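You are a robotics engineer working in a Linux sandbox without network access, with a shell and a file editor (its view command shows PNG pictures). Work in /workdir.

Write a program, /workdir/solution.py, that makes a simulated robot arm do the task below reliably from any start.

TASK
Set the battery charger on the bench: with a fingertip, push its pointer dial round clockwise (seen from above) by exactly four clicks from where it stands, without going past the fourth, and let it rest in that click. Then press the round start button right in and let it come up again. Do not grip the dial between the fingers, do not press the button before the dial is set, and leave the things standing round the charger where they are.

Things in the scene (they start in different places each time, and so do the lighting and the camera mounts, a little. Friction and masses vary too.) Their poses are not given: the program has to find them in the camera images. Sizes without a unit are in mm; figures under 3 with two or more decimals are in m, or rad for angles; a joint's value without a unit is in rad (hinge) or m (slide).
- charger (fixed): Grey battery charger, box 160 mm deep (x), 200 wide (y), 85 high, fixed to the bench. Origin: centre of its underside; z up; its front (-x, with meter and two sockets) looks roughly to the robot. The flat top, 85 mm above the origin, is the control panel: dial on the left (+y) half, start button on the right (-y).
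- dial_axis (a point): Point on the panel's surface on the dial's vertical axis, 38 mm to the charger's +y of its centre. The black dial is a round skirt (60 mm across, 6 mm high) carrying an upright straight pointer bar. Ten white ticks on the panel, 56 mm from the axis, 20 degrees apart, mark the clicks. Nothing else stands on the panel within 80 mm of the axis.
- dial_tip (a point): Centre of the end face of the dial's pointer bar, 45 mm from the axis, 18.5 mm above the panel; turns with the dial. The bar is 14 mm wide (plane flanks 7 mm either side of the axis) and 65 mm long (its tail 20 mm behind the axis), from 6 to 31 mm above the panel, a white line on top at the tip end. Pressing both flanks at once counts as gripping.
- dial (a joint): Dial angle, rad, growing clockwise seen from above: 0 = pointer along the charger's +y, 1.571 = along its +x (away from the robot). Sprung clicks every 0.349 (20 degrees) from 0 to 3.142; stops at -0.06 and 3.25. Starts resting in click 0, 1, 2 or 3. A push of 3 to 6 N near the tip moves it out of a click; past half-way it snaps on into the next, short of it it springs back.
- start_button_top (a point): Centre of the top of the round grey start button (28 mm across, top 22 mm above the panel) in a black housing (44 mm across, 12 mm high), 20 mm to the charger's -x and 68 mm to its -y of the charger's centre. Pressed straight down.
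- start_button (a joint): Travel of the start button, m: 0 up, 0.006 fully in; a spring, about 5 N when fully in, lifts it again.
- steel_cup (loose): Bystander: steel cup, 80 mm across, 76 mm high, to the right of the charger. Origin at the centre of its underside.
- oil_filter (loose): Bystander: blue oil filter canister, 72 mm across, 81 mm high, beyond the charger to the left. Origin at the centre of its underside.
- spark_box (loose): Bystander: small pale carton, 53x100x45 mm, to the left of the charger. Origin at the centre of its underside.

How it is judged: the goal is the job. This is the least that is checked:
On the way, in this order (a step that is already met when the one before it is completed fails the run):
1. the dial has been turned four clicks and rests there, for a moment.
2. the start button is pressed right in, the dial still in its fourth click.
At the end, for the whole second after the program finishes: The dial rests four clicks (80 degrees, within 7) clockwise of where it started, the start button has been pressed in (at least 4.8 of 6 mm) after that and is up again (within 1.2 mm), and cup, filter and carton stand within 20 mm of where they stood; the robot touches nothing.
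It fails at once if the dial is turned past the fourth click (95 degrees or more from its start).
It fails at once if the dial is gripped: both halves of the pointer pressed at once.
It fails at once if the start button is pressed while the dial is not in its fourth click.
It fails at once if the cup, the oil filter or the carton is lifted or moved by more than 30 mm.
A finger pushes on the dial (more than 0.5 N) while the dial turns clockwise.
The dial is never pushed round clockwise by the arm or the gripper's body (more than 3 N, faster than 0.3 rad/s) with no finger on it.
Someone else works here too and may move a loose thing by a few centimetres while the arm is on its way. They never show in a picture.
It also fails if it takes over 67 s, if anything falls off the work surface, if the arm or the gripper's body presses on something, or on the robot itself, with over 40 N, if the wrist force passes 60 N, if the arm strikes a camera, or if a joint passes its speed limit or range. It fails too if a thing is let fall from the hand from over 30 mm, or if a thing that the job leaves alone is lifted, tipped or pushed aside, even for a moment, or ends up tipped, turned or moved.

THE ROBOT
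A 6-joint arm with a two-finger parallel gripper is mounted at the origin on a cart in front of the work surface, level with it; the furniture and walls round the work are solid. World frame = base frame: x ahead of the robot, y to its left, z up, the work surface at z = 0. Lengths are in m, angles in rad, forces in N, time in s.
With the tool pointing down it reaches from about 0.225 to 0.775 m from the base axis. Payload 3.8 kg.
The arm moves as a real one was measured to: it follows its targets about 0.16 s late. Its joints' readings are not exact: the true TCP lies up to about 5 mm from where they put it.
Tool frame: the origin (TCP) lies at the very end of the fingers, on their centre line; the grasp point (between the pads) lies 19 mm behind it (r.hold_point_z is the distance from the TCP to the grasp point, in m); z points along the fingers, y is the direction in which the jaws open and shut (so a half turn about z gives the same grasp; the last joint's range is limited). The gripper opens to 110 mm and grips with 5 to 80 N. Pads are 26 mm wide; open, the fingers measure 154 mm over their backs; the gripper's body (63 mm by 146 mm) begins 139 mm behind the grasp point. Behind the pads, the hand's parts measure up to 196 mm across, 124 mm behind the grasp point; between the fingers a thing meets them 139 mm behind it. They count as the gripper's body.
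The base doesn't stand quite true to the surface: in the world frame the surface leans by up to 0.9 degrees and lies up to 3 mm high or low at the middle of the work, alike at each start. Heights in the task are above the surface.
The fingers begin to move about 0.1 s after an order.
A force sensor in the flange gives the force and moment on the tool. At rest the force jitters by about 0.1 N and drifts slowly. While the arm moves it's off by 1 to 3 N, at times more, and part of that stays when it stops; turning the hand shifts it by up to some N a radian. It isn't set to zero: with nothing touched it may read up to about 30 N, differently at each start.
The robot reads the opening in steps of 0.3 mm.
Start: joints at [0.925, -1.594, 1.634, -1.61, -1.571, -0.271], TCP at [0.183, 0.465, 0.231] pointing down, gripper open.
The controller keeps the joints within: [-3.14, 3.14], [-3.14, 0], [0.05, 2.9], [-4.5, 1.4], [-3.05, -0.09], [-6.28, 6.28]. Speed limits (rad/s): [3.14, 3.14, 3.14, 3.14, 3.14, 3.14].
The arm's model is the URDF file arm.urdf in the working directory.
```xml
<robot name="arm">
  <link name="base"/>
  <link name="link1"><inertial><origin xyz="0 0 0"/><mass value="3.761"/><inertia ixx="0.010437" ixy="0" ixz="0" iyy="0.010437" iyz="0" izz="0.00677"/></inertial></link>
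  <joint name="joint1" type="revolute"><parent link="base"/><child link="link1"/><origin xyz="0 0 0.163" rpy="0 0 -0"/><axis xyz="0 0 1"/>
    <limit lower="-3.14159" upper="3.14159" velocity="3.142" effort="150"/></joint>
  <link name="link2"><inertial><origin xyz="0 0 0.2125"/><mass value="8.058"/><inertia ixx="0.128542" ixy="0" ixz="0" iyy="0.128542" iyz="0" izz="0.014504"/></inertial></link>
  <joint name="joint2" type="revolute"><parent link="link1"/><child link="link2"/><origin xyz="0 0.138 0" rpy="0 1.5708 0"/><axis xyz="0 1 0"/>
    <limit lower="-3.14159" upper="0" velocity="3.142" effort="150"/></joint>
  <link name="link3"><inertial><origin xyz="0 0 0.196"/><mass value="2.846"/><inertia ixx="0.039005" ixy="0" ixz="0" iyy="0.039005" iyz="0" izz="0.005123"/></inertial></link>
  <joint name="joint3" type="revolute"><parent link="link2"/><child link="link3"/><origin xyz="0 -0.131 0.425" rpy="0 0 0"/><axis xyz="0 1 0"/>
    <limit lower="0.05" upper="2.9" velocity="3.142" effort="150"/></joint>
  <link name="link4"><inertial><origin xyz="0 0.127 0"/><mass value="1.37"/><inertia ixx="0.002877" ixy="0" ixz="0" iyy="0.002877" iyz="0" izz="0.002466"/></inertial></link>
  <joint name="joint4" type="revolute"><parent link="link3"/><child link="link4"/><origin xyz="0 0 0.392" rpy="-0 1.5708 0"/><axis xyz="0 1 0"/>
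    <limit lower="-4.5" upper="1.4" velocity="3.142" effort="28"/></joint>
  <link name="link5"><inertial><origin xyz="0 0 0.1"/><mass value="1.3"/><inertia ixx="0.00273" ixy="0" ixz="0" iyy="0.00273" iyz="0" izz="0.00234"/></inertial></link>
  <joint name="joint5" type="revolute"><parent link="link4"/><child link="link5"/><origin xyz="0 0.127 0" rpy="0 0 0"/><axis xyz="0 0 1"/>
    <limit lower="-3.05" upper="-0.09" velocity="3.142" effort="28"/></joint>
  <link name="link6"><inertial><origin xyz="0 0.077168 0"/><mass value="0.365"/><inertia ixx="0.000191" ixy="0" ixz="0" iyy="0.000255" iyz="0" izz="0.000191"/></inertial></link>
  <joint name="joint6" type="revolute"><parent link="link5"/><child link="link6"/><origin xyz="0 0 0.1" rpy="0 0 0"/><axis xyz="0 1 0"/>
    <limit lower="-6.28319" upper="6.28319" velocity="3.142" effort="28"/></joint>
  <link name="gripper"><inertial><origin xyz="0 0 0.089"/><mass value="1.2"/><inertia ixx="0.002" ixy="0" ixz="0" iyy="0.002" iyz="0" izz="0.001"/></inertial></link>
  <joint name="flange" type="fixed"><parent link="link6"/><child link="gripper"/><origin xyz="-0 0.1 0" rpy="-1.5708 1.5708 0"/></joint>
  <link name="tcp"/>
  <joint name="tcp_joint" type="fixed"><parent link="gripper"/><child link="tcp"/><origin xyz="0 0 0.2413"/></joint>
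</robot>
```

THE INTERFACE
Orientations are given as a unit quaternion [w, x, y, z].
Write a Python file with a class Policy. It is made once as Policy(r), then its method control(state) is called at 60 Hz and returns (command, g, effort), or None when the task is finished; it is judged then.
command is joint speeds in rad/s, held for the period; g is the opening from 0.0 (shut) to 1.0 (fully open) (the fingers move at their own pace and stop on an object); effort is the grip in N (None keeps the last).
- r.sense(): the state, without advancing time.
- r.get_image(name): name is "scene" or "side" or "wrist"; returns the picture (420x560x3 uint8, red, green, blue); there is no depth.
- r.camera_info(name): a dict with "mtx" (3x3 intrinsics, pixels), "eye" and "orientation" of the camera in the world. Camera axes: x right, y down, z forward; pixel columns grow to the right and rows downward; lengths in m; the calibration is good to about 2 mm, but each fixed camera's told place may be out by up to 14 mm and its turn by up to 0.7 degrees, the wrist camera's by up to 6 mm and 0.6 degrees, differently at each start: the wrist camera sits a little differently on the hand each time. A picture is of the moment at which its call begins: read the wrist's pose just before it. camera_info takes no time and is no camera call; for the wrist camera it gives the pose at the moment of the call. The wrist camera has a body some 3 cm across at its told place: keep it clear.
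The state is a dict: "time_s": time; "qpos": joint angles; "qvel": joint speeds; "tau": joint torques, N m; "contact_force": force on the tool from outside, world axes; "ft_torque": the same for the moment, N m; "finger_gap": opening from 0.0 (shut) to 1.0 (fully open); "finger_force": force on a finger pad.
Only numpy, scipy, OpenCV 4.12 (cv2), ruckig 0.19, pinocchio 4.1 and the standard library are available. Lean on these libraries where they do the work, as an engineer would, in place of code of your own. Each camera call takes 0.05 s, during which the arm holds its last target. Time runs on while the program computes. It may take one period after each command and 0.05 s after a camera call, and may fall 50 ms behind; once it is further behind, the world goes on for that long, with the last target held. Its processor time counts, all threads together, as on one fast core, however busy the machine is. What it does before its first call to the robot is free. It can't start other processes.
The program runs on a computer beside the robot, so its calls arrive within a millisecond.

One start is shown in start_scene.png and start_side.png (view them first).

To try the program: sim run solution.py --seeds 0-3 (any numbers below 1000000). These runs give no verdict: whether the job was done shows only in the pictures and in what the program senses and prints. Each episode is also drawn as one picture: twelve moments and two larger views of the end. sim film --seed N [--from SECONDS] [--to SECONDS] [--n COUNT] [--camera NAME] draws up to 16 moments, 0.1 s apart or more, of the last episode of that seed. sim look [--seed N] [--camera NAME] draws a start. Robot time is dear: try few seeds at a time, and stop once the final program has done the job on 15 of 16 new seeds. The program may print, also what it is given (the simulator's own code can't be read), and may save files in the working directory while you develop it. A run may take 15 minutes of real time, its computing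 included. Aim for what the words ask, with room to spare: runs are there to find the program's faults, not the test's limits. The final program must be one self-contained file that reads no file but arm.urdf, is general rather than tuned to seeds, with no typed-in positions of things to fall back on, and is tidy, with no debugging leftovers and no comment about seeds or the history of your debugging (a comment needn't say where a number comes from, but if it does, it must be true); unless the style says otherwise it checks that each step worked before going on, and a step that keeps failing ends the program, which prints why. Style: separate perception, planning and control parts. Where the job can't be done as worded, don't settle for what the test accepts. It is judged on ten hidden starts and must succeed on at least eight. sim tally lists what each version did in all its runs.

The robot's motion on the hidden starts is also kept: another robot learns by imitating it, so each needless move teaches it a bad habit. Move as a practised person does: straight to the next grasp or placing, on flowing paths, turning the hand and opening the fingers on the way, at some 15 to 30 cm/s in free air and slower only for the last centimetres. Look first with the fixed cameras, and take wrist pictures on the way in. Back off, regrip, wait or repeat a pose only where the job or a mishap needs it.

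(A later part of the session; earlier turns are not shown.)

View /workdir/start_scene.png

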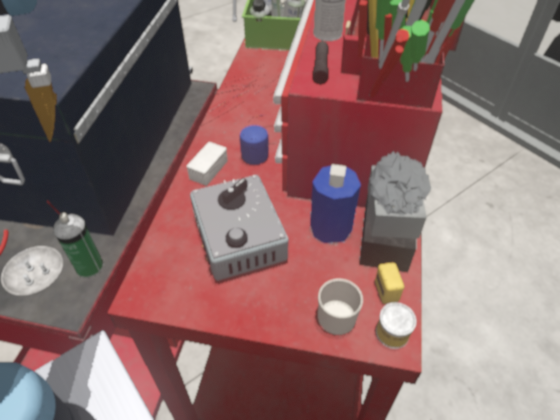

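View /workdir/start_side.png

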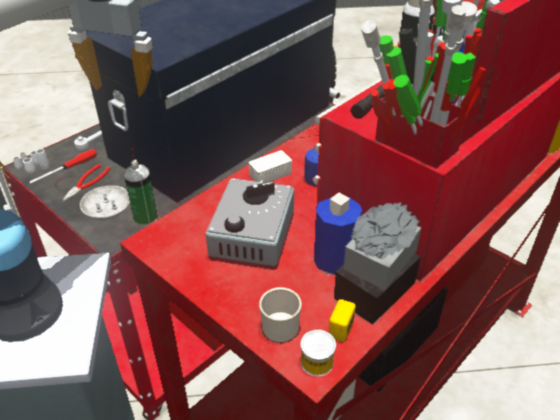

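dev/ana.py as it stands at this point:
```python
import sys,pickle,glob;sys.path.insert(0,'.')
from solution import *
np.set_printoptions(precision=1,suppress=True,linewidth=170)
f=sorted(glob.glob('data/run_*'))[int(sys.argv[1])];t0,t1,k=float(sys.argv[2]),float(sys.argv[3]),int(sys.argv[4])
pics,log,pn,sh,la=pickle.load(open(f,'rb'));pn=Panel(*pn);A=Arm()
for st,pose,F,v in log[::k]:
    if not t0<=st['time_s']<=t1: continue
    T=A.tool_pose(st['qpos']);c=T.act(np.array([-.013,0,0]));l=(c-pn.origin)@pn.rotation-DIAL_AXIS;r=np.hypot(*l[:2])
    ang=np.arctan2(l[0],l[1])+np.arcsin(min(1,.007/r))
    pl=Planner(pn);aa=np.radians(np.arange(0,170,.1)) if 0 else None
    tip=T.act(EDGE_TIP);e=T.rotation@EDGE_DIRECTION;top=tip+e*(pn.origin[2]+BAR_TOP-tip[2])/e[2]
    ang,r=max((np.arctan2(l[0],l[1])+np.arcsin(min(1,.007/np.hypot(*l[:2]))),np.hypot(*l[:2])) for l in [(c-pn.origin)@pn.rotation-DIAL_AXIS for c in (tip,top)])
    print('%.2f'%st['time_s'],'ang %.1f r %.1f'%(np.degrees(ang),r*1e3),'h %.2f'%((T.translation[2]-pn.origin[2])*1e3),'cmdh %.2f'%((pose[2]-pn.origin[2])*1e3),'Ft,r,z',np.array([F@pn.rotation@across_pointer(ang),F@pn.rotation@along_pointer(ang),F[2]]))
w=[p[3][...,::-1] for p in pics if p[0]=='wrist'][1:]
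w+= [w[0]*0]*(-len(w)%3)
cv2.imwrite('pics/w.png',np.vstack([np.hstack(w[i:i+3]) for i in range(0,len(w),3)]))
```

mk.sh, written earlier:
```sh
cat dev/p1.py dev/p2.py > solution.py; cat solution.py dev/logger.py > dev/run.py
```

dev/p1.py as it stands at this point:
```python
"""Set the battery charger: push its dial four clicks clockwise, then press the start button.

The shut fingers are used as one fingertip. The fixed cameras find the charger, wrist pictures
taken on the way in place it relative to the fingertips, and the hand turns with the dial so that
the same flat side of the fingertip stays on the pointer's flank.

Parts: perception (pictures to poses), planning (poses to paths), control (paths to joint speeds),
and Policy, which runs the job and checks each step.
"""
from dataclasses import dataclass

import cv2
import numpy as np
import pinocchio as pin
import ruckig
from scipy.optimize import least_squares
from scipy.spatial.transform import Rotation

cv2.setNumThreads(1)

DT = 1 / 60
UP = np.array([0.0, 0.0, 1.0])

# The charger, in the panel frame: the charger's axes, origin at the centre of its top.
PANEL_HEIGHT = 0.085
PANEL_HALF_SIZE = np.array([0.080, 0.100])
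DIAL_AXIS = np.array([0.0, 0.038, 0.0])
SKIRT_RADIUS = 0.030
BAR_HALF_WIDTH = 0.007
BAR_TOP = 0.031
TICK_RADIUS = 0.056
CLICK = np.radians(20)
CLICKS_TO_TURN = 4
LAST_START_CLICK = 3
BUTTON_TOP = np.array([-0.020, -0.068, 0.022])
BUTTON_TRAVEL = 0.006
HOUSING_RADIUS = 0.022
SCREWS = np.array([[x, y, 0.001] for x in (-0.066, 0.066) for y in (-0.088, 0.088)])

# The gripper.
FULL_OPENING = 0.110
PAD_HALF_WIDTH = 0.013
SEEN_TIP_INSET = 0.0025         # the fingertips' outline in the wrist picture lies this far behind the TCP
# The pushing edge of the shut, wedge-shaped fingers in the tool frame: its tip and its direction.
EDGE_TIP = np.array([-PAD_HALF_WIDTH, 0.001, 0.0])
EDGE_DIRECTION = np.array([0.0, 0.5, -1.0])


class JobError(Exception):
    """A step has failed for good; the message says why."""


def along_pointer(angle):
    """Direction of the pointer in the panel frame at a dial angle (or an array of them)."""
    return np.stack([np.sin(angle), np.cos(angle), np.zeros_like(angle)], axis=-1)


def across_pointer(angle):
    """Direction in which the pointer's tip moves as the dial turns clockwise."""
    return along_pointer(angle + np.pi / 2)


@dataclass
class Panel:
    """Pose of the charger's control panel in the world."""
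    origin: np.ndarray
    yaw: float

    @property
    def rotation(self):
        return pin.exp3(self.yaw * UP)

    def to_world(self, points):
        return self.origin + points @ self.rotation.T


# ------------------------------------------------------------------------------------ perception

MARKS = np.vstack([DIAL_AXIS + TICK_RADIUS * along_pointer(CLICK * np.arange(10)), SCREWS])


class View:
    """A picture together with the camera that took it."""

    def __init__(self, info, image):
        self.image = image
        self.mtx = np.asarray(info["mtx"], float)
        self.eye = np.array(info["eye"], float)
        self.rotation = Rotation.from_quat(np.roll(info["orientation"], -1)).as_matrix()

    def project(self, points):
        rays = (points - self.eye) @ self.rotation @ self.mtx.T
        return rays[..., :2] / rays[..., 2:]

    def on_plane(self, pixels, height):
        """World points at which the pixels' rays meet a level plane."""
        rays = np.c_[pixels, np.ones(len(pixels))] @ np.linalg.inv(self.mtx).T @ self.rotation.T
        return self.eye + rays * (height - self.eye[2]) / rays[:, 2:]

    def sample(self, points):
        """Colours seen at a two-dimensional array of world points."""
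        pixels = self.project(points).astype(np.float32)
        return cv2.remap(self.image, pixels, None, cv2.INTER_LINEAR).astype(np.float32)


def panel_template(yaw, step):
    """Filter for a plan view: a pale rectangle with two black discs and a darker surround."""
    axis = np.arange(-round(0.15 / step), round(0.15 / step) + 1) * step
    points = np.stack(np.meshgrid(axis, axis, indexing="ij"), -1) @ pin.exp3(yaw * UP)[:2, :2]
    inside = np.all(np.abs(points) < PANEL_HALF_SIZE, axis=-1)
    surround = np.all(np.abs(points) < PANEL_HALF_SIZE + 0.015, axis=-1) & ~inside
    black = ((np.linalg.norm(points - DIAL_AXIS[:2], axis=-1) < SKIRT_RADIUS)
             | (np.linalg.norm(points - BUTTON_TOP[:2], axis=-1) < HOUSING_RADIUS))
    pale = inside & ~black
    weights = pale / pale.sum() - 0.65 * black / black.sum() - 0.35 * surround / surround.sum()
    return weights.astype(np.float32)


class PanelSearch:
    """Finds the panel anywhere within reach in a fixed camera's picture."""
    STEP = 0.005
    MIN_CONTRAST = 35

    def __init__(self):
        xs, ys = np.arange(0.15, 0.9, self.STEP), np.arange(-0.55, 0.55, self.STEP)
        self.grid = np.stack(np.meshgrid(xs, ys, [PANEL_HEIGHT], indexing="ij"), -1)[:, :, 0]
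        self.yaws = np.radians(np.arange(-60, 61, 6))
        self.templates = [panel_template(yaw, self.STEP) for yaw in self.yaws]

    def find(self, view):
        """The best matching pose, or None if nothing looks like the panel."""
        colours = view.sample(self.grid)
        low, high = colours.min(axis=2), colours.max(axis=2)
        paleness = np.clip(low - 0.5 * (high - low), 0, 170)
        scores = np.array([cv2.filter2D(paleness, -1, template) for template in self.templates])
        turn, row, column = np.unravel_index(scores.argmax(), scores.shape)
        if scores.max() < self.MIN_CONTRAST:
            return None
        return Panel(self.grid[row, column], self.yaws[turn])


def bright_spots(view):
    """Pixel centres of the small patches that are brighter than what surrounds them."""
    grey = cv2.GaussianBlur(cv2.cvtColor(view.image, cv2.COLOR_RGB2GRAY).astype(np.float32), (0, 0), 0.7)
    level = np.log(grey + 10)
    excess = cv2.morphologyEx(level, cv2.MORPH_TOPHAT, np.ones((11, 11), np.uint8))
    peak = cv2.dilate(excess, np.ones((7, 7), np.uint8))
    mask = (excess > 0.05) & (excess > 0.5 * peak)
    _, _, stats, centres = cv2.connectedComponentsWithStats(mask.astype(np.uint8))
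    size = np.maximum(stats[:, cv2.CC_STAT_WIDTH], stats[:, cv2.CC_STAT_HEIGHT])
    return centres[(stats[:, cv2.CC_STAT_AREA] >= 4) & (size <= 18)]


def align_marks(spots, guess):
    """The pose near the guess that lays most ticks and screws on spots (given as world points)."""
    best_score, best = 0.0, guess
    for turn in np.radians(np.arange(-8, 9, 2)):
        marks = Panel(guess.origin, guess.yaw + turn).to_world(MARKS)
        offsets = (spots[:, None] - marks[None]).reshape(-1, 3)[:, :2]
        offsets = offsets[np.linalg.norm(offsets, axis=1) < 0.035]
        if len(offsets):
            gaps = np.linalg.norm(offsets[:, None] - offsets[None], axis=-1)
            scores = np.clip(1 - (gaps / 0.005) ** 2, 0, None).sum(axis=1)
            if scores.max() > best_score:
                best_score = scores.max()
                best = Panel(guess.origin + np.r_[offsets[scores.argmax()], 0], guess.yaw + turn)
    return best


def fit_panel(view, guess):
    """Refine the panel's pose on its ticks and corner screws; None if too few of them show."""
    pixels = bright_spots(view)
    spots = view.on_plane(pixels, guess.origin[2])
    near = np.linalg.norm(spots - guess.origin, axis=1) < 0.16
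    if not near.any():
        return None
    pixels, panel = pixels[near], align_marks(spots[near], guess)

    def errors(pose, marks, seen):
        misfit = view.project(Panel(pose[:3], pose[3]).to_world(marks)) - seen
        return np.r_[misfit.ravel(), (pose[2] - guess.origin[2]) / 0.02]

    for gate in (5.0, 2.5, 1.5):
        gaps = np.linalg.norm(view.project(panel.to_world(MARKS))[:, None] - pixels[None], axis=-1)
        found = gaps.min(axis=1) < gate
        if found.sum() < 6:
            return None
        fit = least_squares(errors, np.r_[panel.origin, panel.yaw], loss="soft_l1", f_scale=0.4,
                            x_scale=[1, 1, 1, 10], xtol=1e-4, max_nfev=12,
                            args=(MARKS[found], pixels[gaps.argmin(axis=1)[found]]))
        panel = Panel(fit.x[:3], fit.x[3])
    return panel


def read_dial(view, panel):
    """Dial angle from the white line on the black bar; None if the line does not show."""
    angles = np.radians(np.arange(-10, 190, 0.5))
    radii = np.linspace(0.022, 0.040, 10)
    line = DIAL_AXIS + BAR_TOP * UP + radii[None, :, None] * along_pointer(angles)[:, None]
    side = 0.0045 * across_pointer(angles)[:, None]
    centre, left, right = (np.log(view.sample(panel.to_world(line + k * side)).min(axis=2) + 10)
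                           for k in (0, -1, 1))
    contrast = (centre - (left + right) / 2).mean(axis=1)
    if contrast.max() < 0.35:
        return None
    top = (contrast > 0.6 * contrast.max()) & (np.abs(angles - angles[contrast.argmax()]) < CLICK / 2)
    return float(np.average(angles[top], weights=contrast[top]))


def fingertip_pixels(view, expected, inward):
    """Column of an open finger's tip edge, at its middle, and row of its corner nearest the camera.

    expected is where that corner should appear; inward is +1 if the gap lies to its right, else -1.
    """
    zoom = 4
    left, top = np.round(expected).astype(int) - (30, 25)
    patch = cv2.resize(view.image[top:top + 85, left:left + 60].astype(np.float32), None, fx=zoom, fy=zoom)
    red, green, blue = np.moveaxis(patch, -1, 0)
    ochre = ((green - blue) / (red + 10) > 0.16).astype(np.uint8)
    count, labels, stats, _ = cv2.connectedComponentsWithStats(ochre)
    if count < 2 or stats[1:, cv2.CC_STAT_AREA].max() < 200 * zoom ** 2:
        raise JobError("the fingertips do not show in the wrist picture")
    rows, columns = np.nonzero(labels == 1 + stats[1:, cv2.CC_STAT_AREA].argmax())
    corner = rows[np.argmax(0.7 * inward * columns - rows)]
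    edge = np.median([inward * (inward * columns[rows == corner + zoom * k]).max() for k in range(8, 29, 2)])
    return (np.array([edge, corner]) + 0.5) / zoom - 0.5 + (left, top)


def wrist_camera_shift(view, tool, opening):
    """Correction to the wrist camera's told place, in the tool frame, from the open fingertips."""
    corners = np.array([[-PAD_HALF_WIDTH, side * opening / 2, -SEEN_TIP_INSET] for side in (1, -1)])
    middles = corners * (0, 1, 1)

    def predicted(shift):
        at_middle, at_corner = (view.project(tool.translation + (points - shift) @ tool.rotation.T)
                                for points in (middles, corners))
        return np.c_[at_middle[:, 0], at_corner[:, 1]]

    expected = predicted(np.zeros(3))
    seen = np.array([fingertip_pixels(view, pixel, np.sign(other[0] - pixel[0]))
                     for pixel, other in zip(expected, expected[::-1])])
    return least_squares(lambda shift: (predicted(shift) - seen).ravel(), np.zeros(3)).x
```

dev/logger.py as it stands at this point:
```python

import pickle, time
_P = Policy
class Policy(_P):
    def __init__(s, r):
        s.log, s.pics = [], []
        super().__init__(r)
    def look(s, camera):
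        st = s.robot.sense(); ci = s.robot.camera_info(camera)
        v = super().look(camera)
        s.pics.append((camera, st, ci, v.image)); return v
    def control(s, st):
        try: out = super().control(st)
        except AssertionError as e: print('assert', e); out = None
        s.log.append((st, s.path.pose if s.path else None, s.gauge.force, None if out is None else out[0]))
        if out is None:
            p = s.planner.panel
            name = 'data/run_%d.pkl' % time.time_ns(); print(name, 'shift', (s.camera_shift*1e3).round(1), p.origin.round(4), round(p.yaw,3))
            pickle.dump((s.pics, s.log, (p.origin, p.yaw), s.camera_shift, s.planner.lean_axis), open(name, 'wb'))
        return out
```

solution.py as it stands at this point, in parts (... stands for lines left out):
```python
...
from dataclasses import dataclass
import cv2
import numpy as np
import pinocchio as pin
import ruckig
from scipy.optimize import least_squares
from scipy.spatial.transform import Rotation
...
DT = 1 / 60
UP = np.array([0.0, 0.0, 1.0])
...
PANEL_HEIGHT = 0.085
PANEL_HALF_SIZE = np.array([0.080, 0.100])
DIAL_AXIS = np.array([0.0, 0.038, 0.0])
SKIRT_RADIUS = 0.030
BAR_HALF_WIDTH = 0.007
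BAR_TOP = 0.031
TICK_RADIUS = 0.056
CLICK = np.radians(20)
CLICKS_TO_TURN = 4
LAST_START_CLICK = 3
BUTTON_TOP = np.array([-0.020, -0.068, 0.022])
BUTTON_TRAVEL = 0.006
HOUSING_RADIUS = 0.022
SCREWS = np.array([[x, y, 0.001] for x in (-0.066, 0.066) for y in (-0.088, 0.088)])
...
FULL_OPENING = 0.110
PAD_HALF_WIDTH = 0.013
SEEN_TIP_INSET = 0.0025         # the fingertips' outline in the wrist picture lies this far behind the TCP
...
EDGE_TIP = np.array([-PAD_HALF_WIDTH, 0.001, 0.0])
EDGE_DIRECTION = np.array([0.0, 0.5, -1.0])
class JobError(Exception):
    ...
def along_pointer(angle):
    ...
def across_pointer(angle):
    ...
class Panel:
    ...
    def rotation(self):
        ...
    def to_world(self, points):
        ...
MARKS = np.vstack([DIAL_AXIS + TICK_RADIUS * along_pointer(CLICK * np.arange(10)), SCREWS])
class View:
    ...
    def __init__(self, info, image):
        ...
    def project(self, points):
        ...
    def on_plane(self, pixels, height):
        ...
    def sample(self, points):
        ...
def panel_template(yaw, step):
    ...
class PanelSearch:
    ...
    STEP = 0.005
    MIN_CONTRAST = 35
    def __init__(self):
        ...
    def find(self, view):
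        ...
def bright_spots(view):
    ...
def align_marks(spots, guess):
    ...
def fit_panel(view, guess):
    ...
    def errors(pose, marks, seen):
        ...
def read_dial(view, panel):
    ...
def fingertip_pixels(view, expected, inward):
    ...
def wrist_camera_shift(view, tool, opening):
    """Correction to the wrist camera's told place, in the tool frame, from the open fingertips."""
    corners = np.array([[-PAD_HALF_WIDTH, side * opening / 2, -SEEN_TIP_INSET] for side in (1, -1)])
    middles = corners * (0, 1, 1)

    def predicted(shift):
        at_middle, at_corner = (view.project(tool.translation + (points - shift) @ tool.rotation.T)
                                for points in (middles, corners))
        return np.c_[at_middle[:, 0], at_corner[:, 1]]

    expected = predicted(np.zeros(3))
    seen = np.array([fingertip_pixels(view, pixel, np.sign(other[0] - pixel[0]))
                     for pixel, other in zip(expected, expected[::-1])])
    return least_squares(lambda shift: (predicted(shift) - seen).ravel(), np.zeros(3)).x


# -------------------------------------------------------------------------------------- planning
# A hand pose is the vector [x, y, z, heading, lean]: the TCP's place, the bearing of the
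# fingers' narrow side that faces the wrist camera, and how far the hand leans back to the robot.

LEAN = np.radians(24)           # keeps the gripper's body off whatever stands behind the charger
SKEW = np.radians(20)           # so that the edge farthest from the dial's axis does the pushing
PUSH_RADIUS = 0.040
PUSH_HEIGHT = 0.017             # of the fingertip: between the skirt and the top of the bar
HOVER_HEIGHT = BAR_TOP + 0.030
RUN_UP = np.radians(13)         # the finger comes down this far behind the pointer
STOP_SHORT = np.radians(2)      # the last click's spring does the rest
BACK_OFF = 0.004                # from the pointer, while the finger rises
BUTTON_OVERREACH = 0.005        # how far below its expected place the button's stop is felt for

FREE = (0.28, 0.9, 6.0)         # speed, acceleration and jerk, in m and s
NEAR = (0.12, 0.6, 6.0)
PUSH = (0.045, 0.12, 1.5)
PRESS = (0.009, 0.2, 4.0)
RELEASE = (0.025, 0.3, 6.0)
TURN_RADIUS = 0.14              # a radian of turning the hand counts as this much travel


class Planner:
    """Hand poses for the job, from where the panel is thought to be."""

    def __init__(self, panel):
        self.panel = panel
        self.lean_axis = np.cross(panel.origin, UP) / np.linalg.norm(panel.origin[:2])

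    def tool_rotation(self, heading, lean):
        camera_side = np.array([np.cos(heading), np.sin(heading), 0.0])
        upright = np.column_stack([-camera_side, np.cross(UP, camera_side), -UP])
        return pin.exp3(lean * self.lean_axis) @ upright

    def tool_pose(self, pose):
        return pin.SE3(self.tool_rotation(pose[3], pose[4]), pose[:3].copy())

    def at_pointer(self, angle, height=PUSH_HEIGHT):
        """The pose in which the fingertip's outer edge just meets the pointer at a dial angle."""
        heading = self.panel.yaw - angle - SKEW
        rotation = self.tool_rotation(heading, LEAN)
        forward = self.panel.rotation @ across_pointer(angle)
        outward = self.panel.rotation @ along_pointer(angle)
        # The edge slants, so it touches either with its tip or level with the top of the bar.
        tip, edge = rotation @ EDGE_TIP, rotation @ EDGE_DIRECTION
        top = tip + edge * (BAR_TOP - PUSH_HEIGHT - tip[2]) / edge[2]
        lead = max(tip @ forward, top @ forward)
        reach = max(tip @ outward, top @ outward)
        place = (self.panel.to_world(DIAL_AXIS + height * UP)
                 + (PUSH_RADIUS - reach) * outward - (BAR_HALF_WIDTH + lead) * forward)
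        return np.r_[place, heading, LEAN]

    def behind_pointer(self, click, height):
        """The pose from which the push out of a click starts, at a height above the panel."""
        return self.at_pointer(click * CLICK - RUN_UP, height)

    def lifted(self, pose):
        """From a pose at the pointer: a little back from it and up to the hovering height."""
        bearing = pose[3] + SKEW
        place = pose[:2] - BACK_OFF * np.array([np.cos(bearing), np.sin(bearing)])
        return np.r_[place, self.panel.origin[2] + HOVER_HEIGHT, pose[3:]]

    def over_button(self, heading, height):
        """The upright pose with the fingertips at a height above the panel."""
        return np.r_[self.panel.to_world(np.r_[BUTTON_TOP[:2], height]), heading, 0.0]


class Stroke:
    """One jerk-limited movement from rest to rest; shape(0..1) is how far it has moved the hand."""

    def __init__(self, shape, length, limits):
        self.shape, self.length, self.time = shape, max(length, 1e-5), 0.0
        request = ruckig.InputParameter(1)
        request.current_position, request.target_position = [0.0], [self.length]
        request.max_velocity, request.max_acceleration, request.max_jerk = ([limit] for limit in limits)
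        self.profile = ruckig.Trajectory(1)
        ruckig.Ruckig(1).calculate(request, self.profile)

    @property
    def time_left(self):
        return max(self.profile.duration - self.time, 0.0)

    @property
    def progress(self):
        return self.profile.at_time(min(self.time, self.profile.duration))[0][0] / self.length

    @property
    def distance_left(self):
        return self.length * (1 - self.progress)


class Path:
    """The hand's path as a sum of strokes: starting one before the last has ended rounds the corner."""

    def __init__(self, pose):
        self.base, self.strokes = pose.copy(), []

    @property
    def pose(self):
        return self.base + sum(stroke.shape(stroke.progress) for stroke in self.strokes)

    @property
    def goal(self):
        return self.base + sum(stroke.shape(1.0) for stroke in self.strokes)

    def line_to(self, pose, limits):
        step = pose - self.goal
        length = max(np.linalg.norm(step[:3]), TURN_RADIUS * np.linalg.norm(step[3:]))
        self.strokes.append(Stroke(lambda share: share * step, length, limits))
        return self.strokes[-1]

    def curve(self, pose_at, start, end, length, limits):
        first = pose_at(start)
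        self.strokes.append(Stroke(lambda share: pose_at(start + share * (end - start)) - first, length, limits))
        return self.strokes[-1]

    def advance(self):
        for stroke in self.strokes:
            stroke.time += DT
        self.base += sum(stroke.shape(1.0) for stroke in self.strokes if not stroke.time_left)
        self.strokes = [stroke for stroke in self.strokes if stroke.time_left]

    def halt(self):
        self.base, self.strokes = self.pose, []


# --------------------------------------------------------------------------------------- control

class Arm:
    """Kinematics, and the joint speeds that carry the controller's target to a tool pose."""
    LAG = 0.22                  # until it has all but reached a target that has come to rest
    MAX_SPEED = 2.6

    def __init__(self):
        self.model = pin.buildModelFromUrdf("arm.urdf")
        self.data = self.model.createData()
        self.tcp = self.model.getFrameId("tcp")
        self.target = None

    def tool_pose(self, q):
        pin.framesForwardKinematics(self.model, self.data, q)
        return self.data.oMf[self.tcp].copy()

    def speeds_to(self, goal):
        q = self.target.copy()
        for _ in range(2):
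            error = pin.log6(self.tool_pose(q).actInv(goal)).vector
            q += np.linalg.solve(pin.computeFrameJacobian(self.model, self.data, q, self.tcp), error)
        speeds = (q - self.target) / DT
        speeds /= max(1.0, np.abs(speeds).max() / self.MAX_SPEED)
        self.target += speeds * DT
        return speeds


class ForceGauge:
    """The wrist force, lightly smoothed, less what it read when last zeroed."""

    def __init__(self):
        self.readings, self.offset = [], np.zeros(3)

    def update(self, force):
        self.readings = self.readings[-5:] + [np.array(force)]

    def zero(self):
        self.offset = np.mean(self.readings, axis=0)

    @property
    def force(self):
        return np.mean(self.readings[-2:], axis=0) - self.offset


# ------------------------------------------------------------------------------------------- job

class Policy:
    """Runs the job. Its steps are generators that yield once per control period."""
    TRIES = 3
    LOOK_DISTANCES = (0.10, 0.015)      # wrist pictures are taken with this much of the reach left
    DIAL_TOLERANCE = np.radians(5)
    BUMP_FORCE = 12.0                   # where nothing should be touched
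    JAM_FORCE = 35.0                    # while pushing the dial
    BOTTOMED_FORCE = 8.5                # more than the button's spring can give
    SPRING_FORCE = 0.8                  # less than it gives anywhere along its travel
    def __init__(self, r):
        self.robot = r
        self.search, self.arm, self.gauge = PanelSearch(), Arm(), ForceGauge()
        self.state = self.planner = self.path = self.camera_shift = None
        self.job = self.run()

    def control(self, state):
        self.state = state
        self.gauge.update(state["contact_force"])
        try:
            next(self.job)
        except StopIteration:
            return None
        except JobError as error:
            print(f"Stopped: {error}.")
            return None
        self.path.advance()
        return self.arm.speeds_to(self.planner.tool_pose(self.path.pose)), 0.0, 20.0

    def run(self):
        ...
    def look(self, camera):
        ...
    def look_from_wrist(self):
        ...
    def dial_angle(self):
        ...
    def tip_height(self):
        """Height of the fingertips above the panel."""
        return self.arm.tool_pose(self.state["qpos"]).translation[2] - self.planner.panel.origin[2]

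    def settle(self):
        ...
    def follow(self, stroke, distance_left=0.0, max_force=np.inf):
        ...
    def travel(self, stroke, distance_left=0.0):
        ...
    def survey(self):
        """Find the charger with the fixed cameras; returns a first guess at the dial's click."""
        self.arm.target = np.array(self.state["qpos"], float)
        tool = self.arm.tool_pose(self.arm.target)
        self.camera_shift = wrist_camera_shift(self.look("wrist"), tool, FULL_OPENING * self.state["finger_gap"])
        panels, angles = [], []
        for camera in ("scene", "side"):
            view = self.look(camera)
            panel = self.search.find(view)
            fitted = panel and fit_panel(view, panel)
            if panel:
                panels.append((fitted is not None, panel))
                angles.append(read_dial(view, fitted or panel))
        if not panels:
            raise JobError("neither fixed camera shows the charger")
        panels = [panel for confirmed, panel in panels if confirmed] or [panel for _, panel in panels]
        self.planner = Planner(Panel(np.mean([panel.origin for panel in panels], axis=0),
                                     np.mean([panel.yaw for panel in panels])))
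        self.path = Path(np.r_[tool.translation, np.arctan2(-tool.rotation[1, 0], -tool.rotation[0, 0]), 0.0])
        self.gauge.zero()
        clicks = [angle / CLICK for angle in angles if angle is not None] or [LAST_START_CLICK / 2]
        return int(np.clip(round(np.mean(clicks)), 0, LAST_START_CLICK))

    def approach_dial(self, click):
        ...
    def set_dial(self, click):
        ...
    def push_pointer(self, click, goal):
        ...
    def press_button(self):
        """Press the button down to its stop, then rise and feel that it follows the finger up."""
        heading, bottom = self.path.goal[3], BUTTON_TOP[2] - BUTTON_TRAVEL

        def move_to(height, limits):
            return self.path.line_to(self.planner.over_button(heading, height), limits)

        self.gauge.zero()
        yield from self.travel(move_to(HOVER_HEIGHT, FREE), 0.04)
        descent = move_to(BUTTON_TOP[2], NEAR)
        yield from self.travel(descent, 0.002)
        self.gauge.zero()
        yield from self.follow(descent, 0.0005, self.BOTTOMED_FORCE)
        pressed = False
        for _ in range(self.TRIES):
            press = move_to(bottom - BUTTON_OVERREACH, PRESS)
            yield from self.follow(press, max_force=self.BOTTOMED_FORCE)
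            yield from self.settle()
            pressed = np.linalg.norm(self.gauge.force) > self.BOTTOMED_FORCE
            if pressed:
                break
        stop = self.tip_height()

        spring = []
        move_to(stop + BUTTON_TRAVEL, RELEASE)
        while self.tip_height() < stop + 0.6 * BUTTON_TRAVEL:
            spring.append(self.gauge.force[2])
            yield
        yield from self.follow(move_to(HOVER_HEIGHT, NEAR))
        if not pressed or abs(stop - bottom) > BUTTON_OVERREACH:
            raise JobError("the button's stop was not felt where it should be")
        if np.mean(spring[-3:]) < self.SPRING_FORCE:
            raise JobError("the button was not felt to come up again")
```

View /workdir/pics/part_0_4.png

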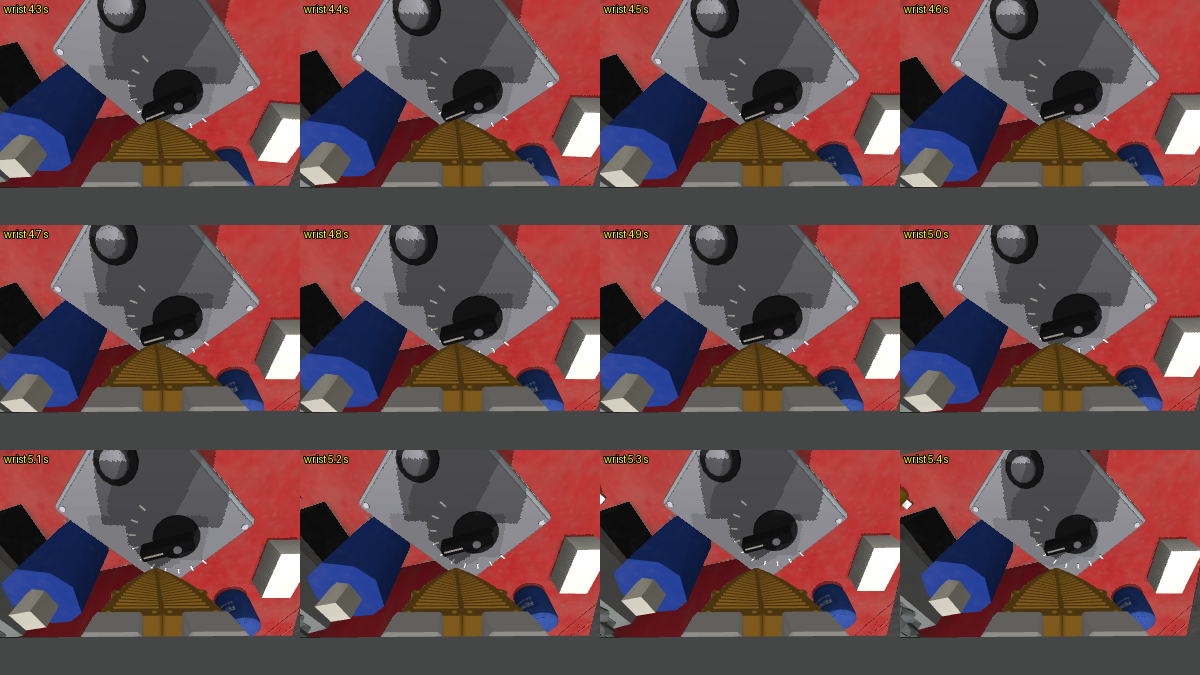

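```bash
cd /workdir; python3 - <<'E'
s=open('dev/p2.py').read()
a=s.index('class ForceGauge');b=s.index('# ------------------------------------------------------------------------------------------- job')
s=s[:a]+'''class ForceGauge:
    """The wrist force in the tool frame, lightly smoothed, less what it read when last zeroed.

    The sensor's offset turns with the hand, so it is kept in the tool frame.
    """

    def __init__(self):
        self.readings, self.offset = deque(maxlen=6), np.zeros(3)

    def update(self, force, tool):
        self.readings.append(tool.rotation.T @ force)

    def zero(self):
        self.offset = np.mean(self.readings, axis=0)

    @property
    def force(self):
        return np.mean(list(self.readings)[-2:], axis=0) - self.offset


'''+s[b:]
s=s.replace('''        self.state = state
        self.gauge.update(state["contact_force"])''','''        self.state, self.tool = state, self.arm.tool_pose(state["qpos"])
        self.gauge.update(state["contact_force"], self.tool)''')
s=s.replace("self.state = self.planner =","self.state = self.tool = self.planner =")
s=s.replace('self.arm.tool_pose(self.state["qpos"]).translation[2]','self.tool.translation[2]')
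s=s.replace("spring.append(self.gauge.force[2])","spring.append(-self.gauge.force[2])")
s=s.replace("        tool = self.arm.tool_pose(self.arm.target)\n        self.camera_shift = wrist_camera_shift(self.look(\"wrist\"), tool, FULL_OPENING * self.state[\"finger_gap\"])","        tool, opening = self.tool, FULL_OPENING * self.state[\"finger_gap\"]\n        self.camera_shift = wrist_camera_shift(self.look(\"wrist\"), tool, opening)")
s=s.replace("STOP_SHORT = np.radians(2)","STOP_SHORT = np.radians(1)").replace("PUSH_RADIUS = 0.040","PUSH_RADIUS = 0.039").replace("BUTTON_OVERREACH = 0.005","BUTTON_OVERREACH = 0.007")
s=s.replace("DIAL_TOLERANCE = np.radians(5)","DIAL_TOLERANCE = np.radians(6)      # from this near, a click's spring draws the dial in").replace("BUMP_FORCE = 12.0 ","BUMP_FORCE = 18.0 ").replace("PRESS = (0.009","PRESS = (0.008")
open('dev/p2.py','w').write(s)
s=open('dev/p1.py').read()
s=s.replace("from dataclasses","from collections import deque\nfrom dataclasses")
open('dev/p1.py','w').write(s)
s=open('dev/logger.py').read()
s=s.replace("s.gauge.force, None","s.tool.rotation@s.gauge.force, None").replace("            p = s.planner.panel\n","""            p = s.planner.panel
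            v = s.look('side'); f = fit_panel(v, s.search.find(v) or p); a = f and read_dial(v, f); print('side camera at end', a and round(np.degrees(a),1))
""")
open('dev/logger.py','w').write(s)
E
sed -i 's/pics\[3:\]/pics[3:-1]/' dev/sum.py
sh dev/mk.sh; sim run dev/run.py --seeds 0,1,6,7,8,9 | grep -v drawn; python3 dev/sum.py 6
```

View /workdir/pics/w.png

```text
seed 0: ran (9.7 s)
  peaks (forces smoothed over 0.04 s; joint_speed as a share of its limit): {'wrist_N': 18.79, 'joint_speed': 0.37}
  printed:
    Done: dial turned from click 2 to 6, start button pressed.
    side camera at end 123.0
    data/run_1799215918308325844.pkl shift [-4.4  0.6  0.6] [0.5011 0.2149 0.0839] -0.088
seed 1: ran (9.5 s)
  peaks (forces smoothed over 0.04 s; joint_speed as a share of its limit): {'wrist_N': 18.46, 'joint_speed': 0.36}
  printed:
    Done: dial turned from click 1 to 5, start button pressed.
    side camera at end None
    data/run_1799215920542338735.pkl shift [-3.6 -4.5  1.4] [0.5024 0.2233 0.0828] 0.323
seed 6: ran (9.75 s)
  peaks (forces smoothed over 0.04 s; joint_speed as a share of its limit): {'wrist_N': 19.05, 'joint_speed': 0.35}
  printed:
    Done: dial turned from click 1 to 5, start button pressed.
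    side camera at end 103.0
    data/run_1799215922754939019.pkl shift [-1.6  1.2  4.4] [0.5301 0.1352 0.0821] -0.088
seed 7: ran (9.57 s)
  peaks (forces smoothed over 0.04 s; joint_speed as a share of its limit): {'wrist_N': 18.22, 'joint_speed': 0.35}
  printed:
    Done: dial turned from click 1 to 5, start button pressed.
    side camera at end 8.6
    data/run_1799215924804871165.pkl shift [-1.6 -2.   1.3] [0.5091 0.2156 0.0829] -0.179
seed 8: ran (9.23 s)
  peaks (forces smoothed over 0.04 s; joint_speed as a share of its limit): {'wrist_N': 18.24, 'joint_speed': 0.46}
  printed:
    Done: dial turned from click 3 to 7, start button pressed.
    side camera at end None
    data/run_1799215954789896279.pkl shift [-2.4 -2.   2.2] [0.4907 0.2268 0.0813] 0.196
seed 9: ran (9.78 s)
  peaks (forces smoothed over 0.04 s; joint_speed as a share of its limit): {'wrist_N': 19.13, 'joint_speed': 0.36}
  printed:
    Done: dial turned from click 0 to 4, start button pressed.
    side camera at end 82.2
    data/run_1799215955760792551.pkl shift [-0.5  1.9  2.8] [0.5205 0.1263 0.0827] -0.297
6 run
325844 sh [-4.4  0.6  0.6] pos [501.1 214.9  83.9] yaw -5 | on 43.2 snap 116.3 end 119.0 Fmax 12 | stop 14.2 F 19 spring 2.9 T 8.3
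       w [ 0.5  1.4 -0.9] 40.0 | w [-0.  0.  0.] 40.0 | w [-1.7 -1.   0.5] 115.5
338735 sh [-3.6 -4.5  1.4] pos [502.4 223.3  82.8] yaw 18 | on 23.6 snap 93.6 end 99.0 Fmax 20 | stop 15.1 F 19 spring 3.6 T 8.2
       w [ 0.7  0.6 -1. ] 20.2 | w [-0.  0.  0.] 20.5 | w [-0.2 -1.1  0.2] 98.8
939019 sh [-1.6  1.2  4.4] pos [530.1 135.2  82.1] yaw -5 | on 21.8 snap 95.0 end 99.0 Fmax 23 | stop 15.6 F 19 spring 3.2 T 8.4
       w [ 0.5  0.6 -0.1] 19.9 | w [-0.  0.  0.] 19.8 | w [-1.1 -0.8  0.9] 97.8
871165 sh [-1.6 -2.   1.3] pos [509.1 215.6  82.9] yaw -10 | on 25.0 snap 94.1 end 99.0 Fmax 14 | stop 15.2 F 18 spring 3.0 T 8.2
       w [ 0.7  0.9 -0.4] 19.4 | w [-0.  0.  0.] 20.0 | w [-0.7 -0.6  0.4] 97.7
896279 sh [-2.4 -2.   2.2] pos [490.7 226.8  81.3] yaw 11 | on 47.0 snap 133.1 end 138.9 Fmax 26 | stop 16.7 F 19 spring 3.6 T 7.9
       w [ 0.1 -0.9  0.5] 59.0 | w [ 0.  0. -0.] 59.6 | w [-0.2  1.   1.4] 140.3
792551 sh [-0.5  1.9  2.8] pos [520.5 126.3  82.7] yaw -17 | on -0.3 snap 71.8 end 79.0 Fmax 18 | stop 15.2 F 19 spring 3.3 T 8.4
       w [-0.5  1.5  2.1] -1.0 | w [ 0. -0. -0.] -1.0 | w None 79.0
```

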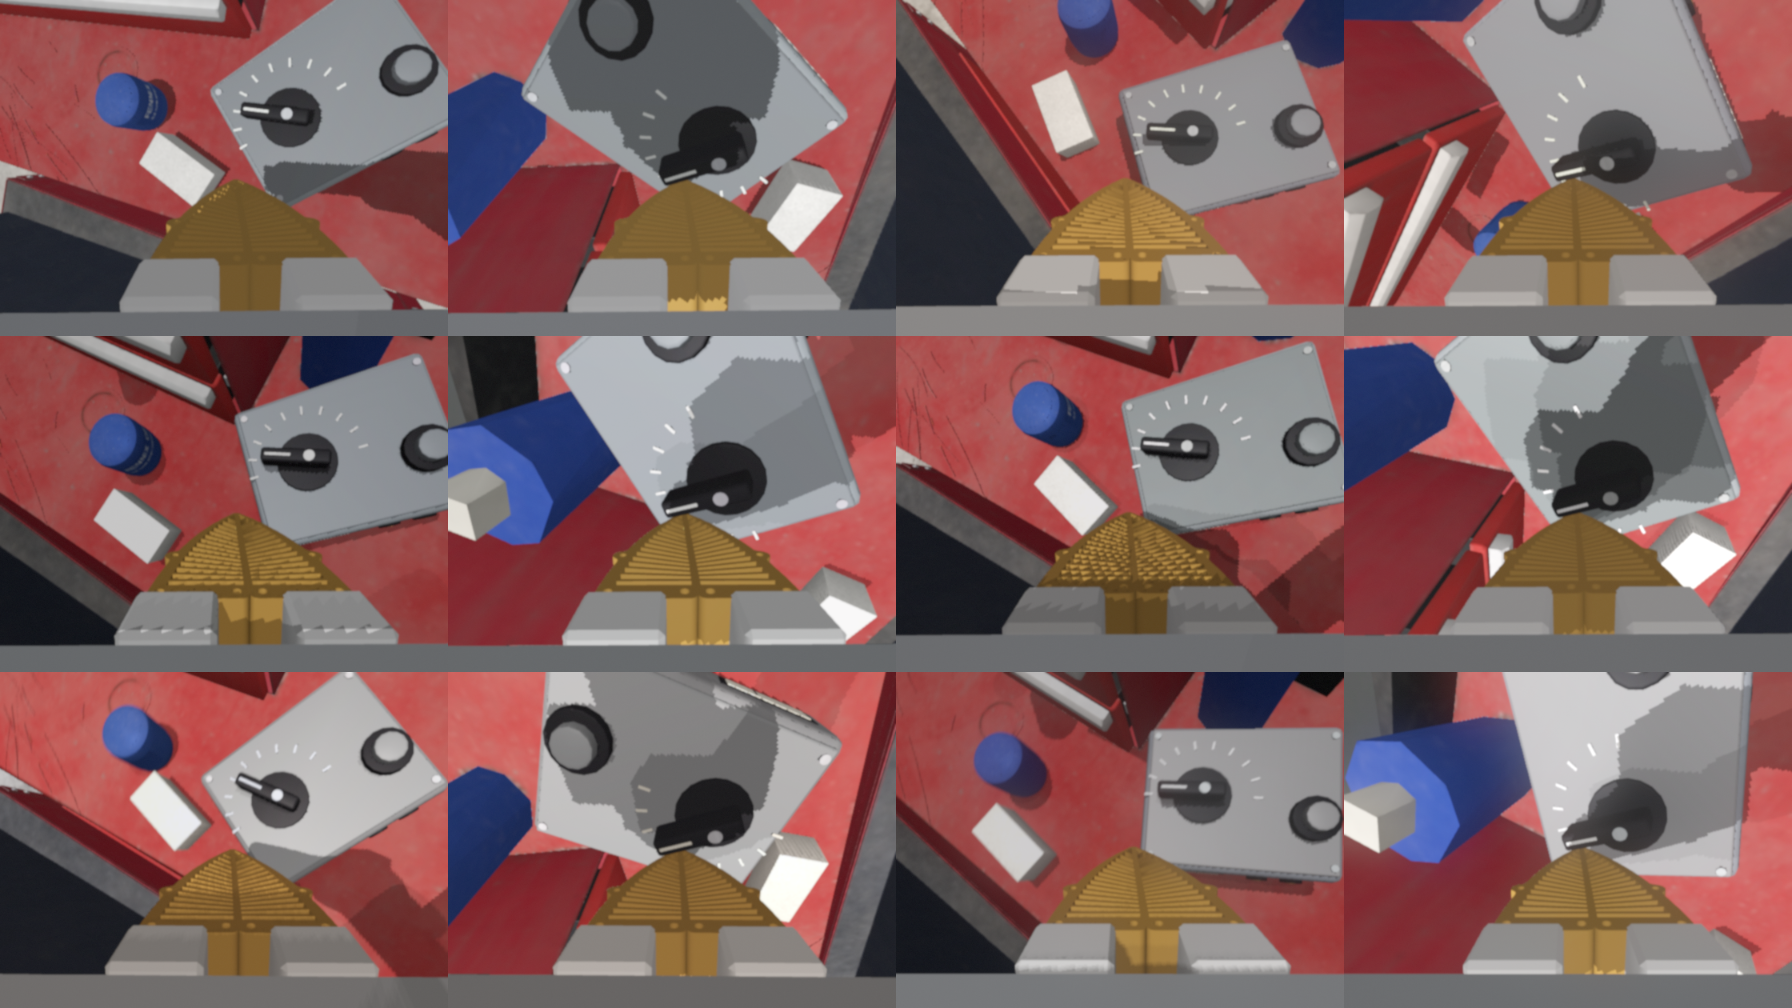

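```bash
cd /workdir; python3 dev/ana.py -2 1.9 4.3 2; python3 - <<'E'
import pickle,glob,cv2,numpy as np
w=[cv2.resize(pickle.load(open(f,'rb'))[0][-1][3][130:290,170:330,::-1],None,fx=3.5,fy=3.5,interpolation=cv2.INTER_CUBIC) for f in sorted(glob.glob('data/run_*'))[-6:]]
cv2.imwrite('pics/w.png',np.vstack([np.hstack(w[:3]),np.hstack(w[3:])]))
E
```

View /workdir/pics/w.png

```bash
cd /workdir; ls pics | grep _7.png; sim film --seed 7 --from 2.4 --to 9 --n 12 --camera side
```

```text
1.92 ang 35.5 r 27.9 h 64.07 cmdh 52.72 Ft,r,z [-1.5  1.7 -0.5]
1.95 ang 40.1 r 28.9 h 62.33 cmdh 49.04 Ft,r,z [-2.4  1.7 -0.3]
1.98 ang 43.3 r 30.2 h 60.27 cmdh 45.07 Ft,r,z [-2.4  1.8  0.2]
2.02 ang 45.3 r 31.6 h 57.85 cmdh 41.02 Ft,r,z [-3.1  2.  -0.3]
2.05 ang 46.5 r 33.0 h 55.04 cmdh 37.00 Ft,r,z [-3.4  1.8 -0.7]
2.08 ang 47.1 r 34.2 h 51.81 cmdh 33.00 Ft,r,z [-3.7  1.9 -0.5]
2.12 ang 47.4 r 35.3 h 48.43 cmdh 29.12 Ft,r,z [-3.9  2.5 -0.7]
2.15 ang 47.4 r 36.3 h 44.81 cmdh 25.58 Ft,r,z [-3.6  2.2 -0.2]
2.18 ang 47.4 r 37.0 h 41.07 cmdh 22.58 Ft,r,z [-3.4  1.9 -0.4]
2.22 ang 47.3 r 37.6 h 37.29 cmdh 20.25 Ft,r,z [-3.7  2.2 -0.3]
2.25 ang 47.1 r 38.0 h 33.59 cmdh 18.58 Ft,r,z [-3.6  2.6 -0.9]
2.28 ang 46.9 r 38.4 h 30.11 cmdh 17.58 Ft,r,z [-3.9  2.4 -1.2]
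2.32 ang 46.9 r 38.5 h 27.00 cmdh 17.12 Ft,r,z [-3.8  2.4 -0.6]
2.35 ang 46.9 r 38.5 h 24.33 cmdh 17.00 Ft,r,z [-3.8  2.1 -1. ]
2.38 ang 46.9 r 38.5 h 22.18 cmdh 17.00 Ft,r,z [-4.   2.2 -1.1]
2.42 ang 47.1 r 38.5 h 20.56 cmdh 17.00 Ft,r,z [-3.7  2.3 -1.3]
2.45 ang 47.3 r 38.6 h 19.46 cmdh 17.00 Ft,r,z [-3.9  2.1 -0.8]
2.48 ang 47.5 r 38.6 h 18.63 cmdh 17.00 Ft,r,z [-4.1  2.1 -0.7]
2.52 ang 47.9 r 38.6 h 18.06 cmdh 17.00 Ft,r,z [-4.2  2.1 -0.7]
2.55 ang 48.5 r 38.7 h 17.69 cmdh 17.00 Ft,r,z [-4.4  1.8 -0.4]
2.58 ang 49.3 r 38.7 h 17.46 cmdh 17.00 Ft,r,z [-4.8  1.7 -0.8]
2.62 ang 50.3 r 38.7 h 17.30 cmdh 17.00 Ft,r,z [-4.5  1.6 -1. ]
2.65 ang 51.4 r 38.8 h 17.21 cmdh 17.00 Ft,r,z [-4.6  1.5 -1.2]
2.68 ang 52.7 r 38.8 h 17.14 cmdh 17.00 Ft,r,z [-4.8  1.6 -0.6]
2.72 ang 54.2 r 38.9 h 17.09 cmdh 17.00 Ft,r,z [-5.7  2.  -0.5]
2.75 ang 55.8 r 39.5 h 17.08 cmdh 17.00 Ft,r,z [-6.3  1.2 -0.8]
2.78 ang 57.7 r 39.5 h 17.06 cmdh 17.00 Ft,r,z [-5.8  1.6 -0.7]
2.82 ang 59.6 r 39.5 h 17.03 cmdh 17.00 Ft,r,z [-6.5  1.6 -0. ]
2.85 ang 61.1 r 39.6 h 16.94 cmdh 17.00 Ft,r,z [-12.2  -0.7   1.5]
2.88 ang 62.7 r 39.7 h 16.93 cmdh 17.00 Ft,r,z [-15.3  -1.1   2.4]
2.92 ang 64.4 r 39.7 h 16.93 cmdh 17.00 Ft,r,z [-17.8  -1.9   3.3]
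2.95 ang 66.7 r 39.7 h 17.04 cmdh 17.00 Ft,r,z [-11.9   0.8   1.1]
2.98 ang 68.1 r 39.8 h 16.97 cmdh 17.00 Ft,r,z [-23.   -2.4   4. ]
3.02 ang 70.6 r 39.7 h 17.08 cmdh 17.00 Ft,r,z [-10.8  -0.4   1.9]
3.05 ang 73.7 r 39.7 h 17.18 cmdh 17.00 Ft,r,z [-8.9  0.7  0.7]
3.08 ang 76.4 r 39.6 h 17.13 cmdh 17.00 Ft,r,z [-8.5  0.   0.4]
3.12 ang 78.8 r 39.5 h 17.09 cmdh 17.00 Ft,r,z [-8.7  0.4  0.7]
3.15 ang 80.8 r 39.5 h 17.09 cmdh 17.00 Ft,r,z [-13.2  -0.6   1.5]
3.18 ang 82.4 r 39.6 h 17.12 cmdh 17.00 Ft,r,z [-16.7  -1.2   2.7]
3.22 ang 84.1 r 39.6 h 17.19 cmdh 17.00 Ft,r,z [-19.1  -1.8   3.6]
3.25 ang 85.9 r 39.6 h 17.26 cmdh 17.00 Ft,r,z [-17.5  -1.2   2.6]
3.28 ang 88.0 r 39.6 h 17.31 cmdh 17.00 Ft,r,z [-21.6  -2.    3.5]
3.32 ang 90.0 r 39.6 h 17.39 cmdh 17.00 Ft,r,z [-18.8  -0.2   3.1]
3.35 ang 93.1 r 39.6 h 17.35 cmdh 17.00 Ft,r,z [-11.2  -0.1   0.6]
3.38 ang 96.1 r 39.5 h 17.19 cmdh 17.00 Ft,r,z [-11.1  -0.8   0.6]
3.42 ang 98.5 r 39.5 h 17.12 cmdh 17.00 Ft,r,z [-11.3  -1.5   1.4]
3.45 ang 100.7 r 39.5 h 17.13 cmdh 17.00 Ft,r,z [-13.8  -2.6   2. ]
3.48 ang 102.4 r 39.5 h 17.24 cmdh 17.00 Ft,r,z [-17.4  -3.9   3.4]
3.52 ang 104.0 r 39.5 h 17.39 cmdh 17.00 Ft,r,z [-19.2  -4.3   4. ]
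3.55 ang 105.6 r 39.5 h 17.58 cmdh 17.00 Ft,r,z [-21.9  -5.1   5.3]
3.58 ang 108.1 r 39.5 h 17.63 cmdh 17.00 Ft,r,z [-17.   -3.1   4.2]
3.62 ang 109.7 r 39.5 h 17.75 cmdh 17.00 Ft,r,z [-20.8  -4.2   6.1]
3.65 ang 112.3 r 39.6 h 17.78 cmdh 17.00 Ft,r,z [-17.6  -2.8   6.3]
3.68 ang 115.3 r 39.6 h 17.58 cmdh 17.00 Ft,r,z [-12.4  -2.4   3.5]
3.72 ang 118.0 r 39.6 h 17.44 cmdh 17.00 Ft,r,z [-12.4  -3.    4.2]
3.75 ang 120.3 r 39.6 h 17.41 cmdh 17.00 Ft,r,z [-12.8  -3.5   4.4]
3.78 ang 122.1 r 39.6 h 17.55 cmdh 17.00 Ft,r,z [-16.2  -4.7   6.1]
3.82 ang 123.5 r 39.6 h 17.78 cmdh 17.00 Ft,r,z [-19.4  -5.3   6.3]
3.85 ang 125.0 r 39.5 h 17.97 cmdh 17.00 Ft,r,z [-20.9  -5.2   6.9]
3.88 ang 126.4 r 39.5 h 18.14 cmdh 17.00 Ft,r,z [-22.4  -5.7   7.4]
3.92 ang 128.3 r 39.6 h 18.14 cmdh 17.00 Ft,r,z [-18.3  -5.3   7.3]
3.95 ang 129.5 r 39.6 h 18.27 cmdh 17.00 Ft,r,z [-23.5  -6.4   8.6]
3.98 ang 130.9 r 39.6 h 18.32 cmdh 17.00 Ft,r,z [-18.1  -5.7   8.3]
4.02 ang 132.2 r 39.6 h 18.31 cmdh 17.00 Ft,r,z [-17.6  -6.7   9.6]
4.05 ang 134.1 r 39.7 h 18.01 cmdh 17.00 Ft,r,z [-12.5  -6.1   5.2]
4.08 ang 135.9 r 39.6 h 17.53 cmdh 17.00 Ft,r,z [-12.4  -6.3   2.9]
4.12 ang 137.0 r 39.6 h 17.29 cmdh 17.00 Ft,r,z [-11.9  -6.1   2.4]
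4.15 ang 137.7 r 39.6 h 17.16 cmdh 17.00 Ft,r,z [-11.8  -6.4   2.5]
4.18 ang 138.1 r 39.6 h 17.10 cmdh 17.00 Ft,r,z [-11.7  -6.3   2.5]
4.22 ang 138.4 r 39.6 h 17.08 cmdh 17.00 Ft,r,z [-11.9  -6.9   2.5]
4.25 ang 138.6 r 39.6 h 17.06 cmdh 17.00 Ft,r,z [-11.9  -6.7   2.7]
4.28 ang 138.7 r 39.6 h 17.04 cmdh 17.00 Ft,r,z [-12.2  -6.4   2.5]
```

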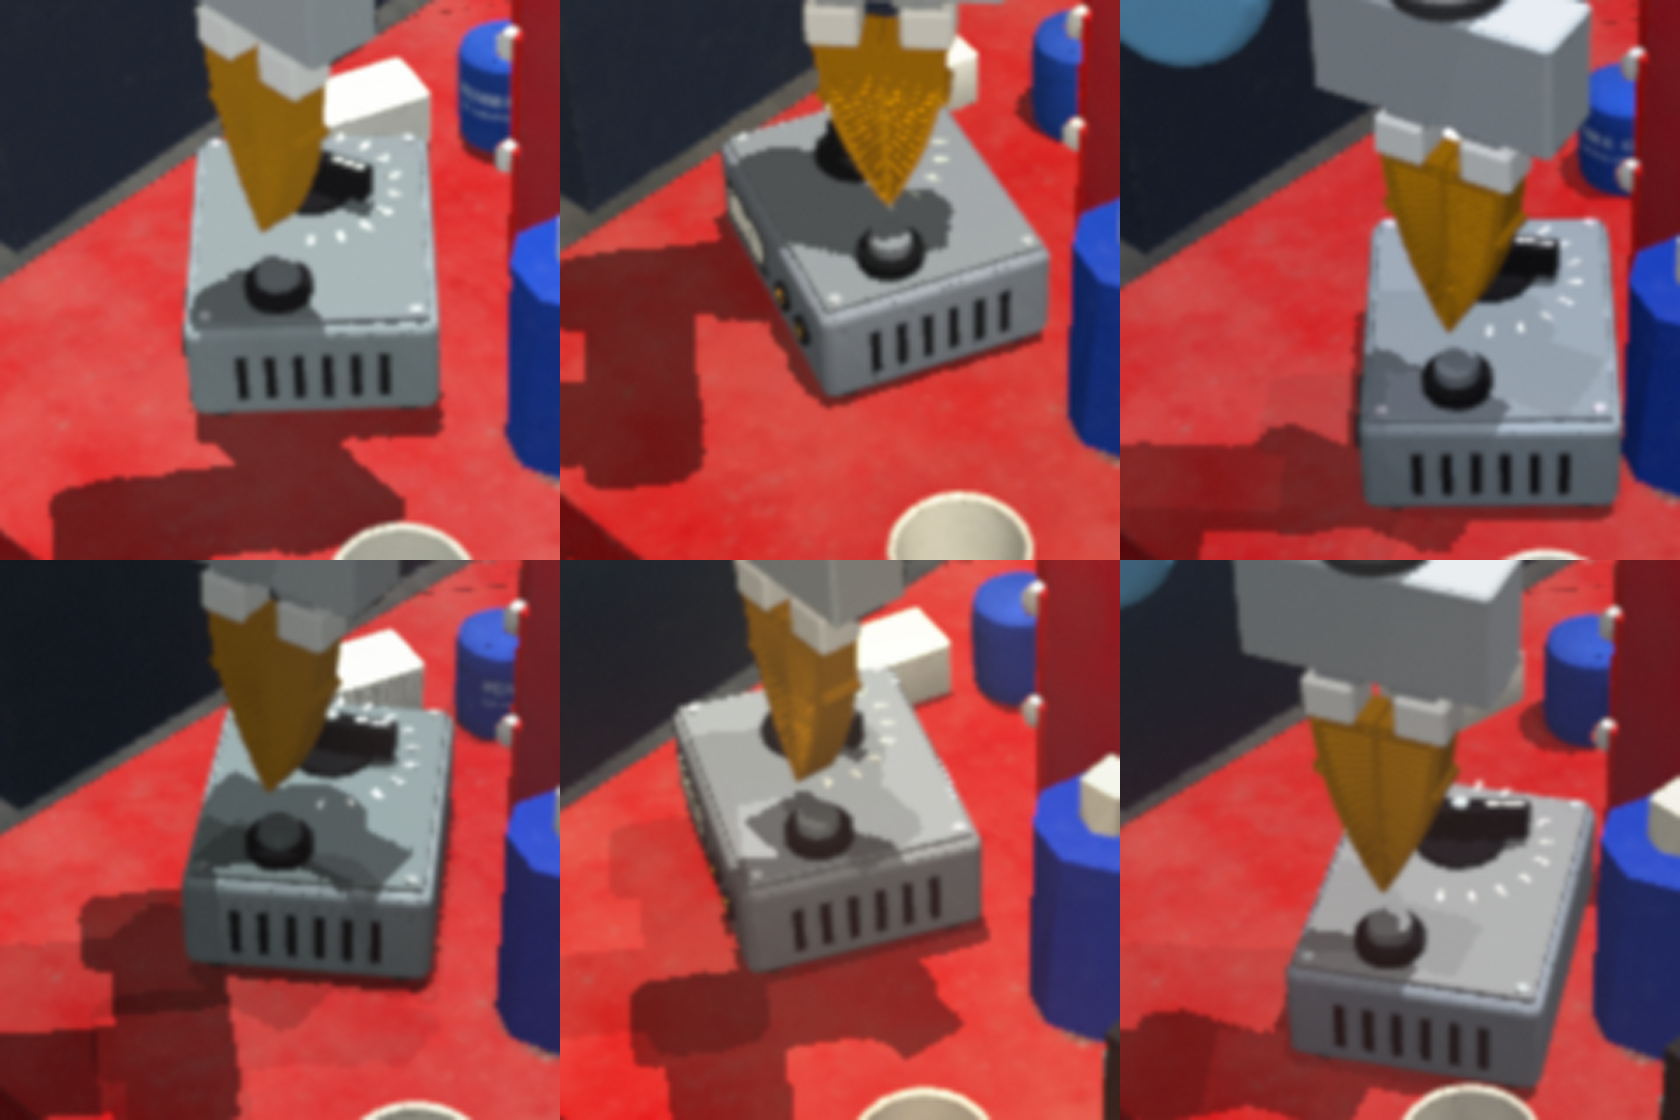

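```text
film_21_7.png
picture: /workdir/pics/part_1_7.png
```

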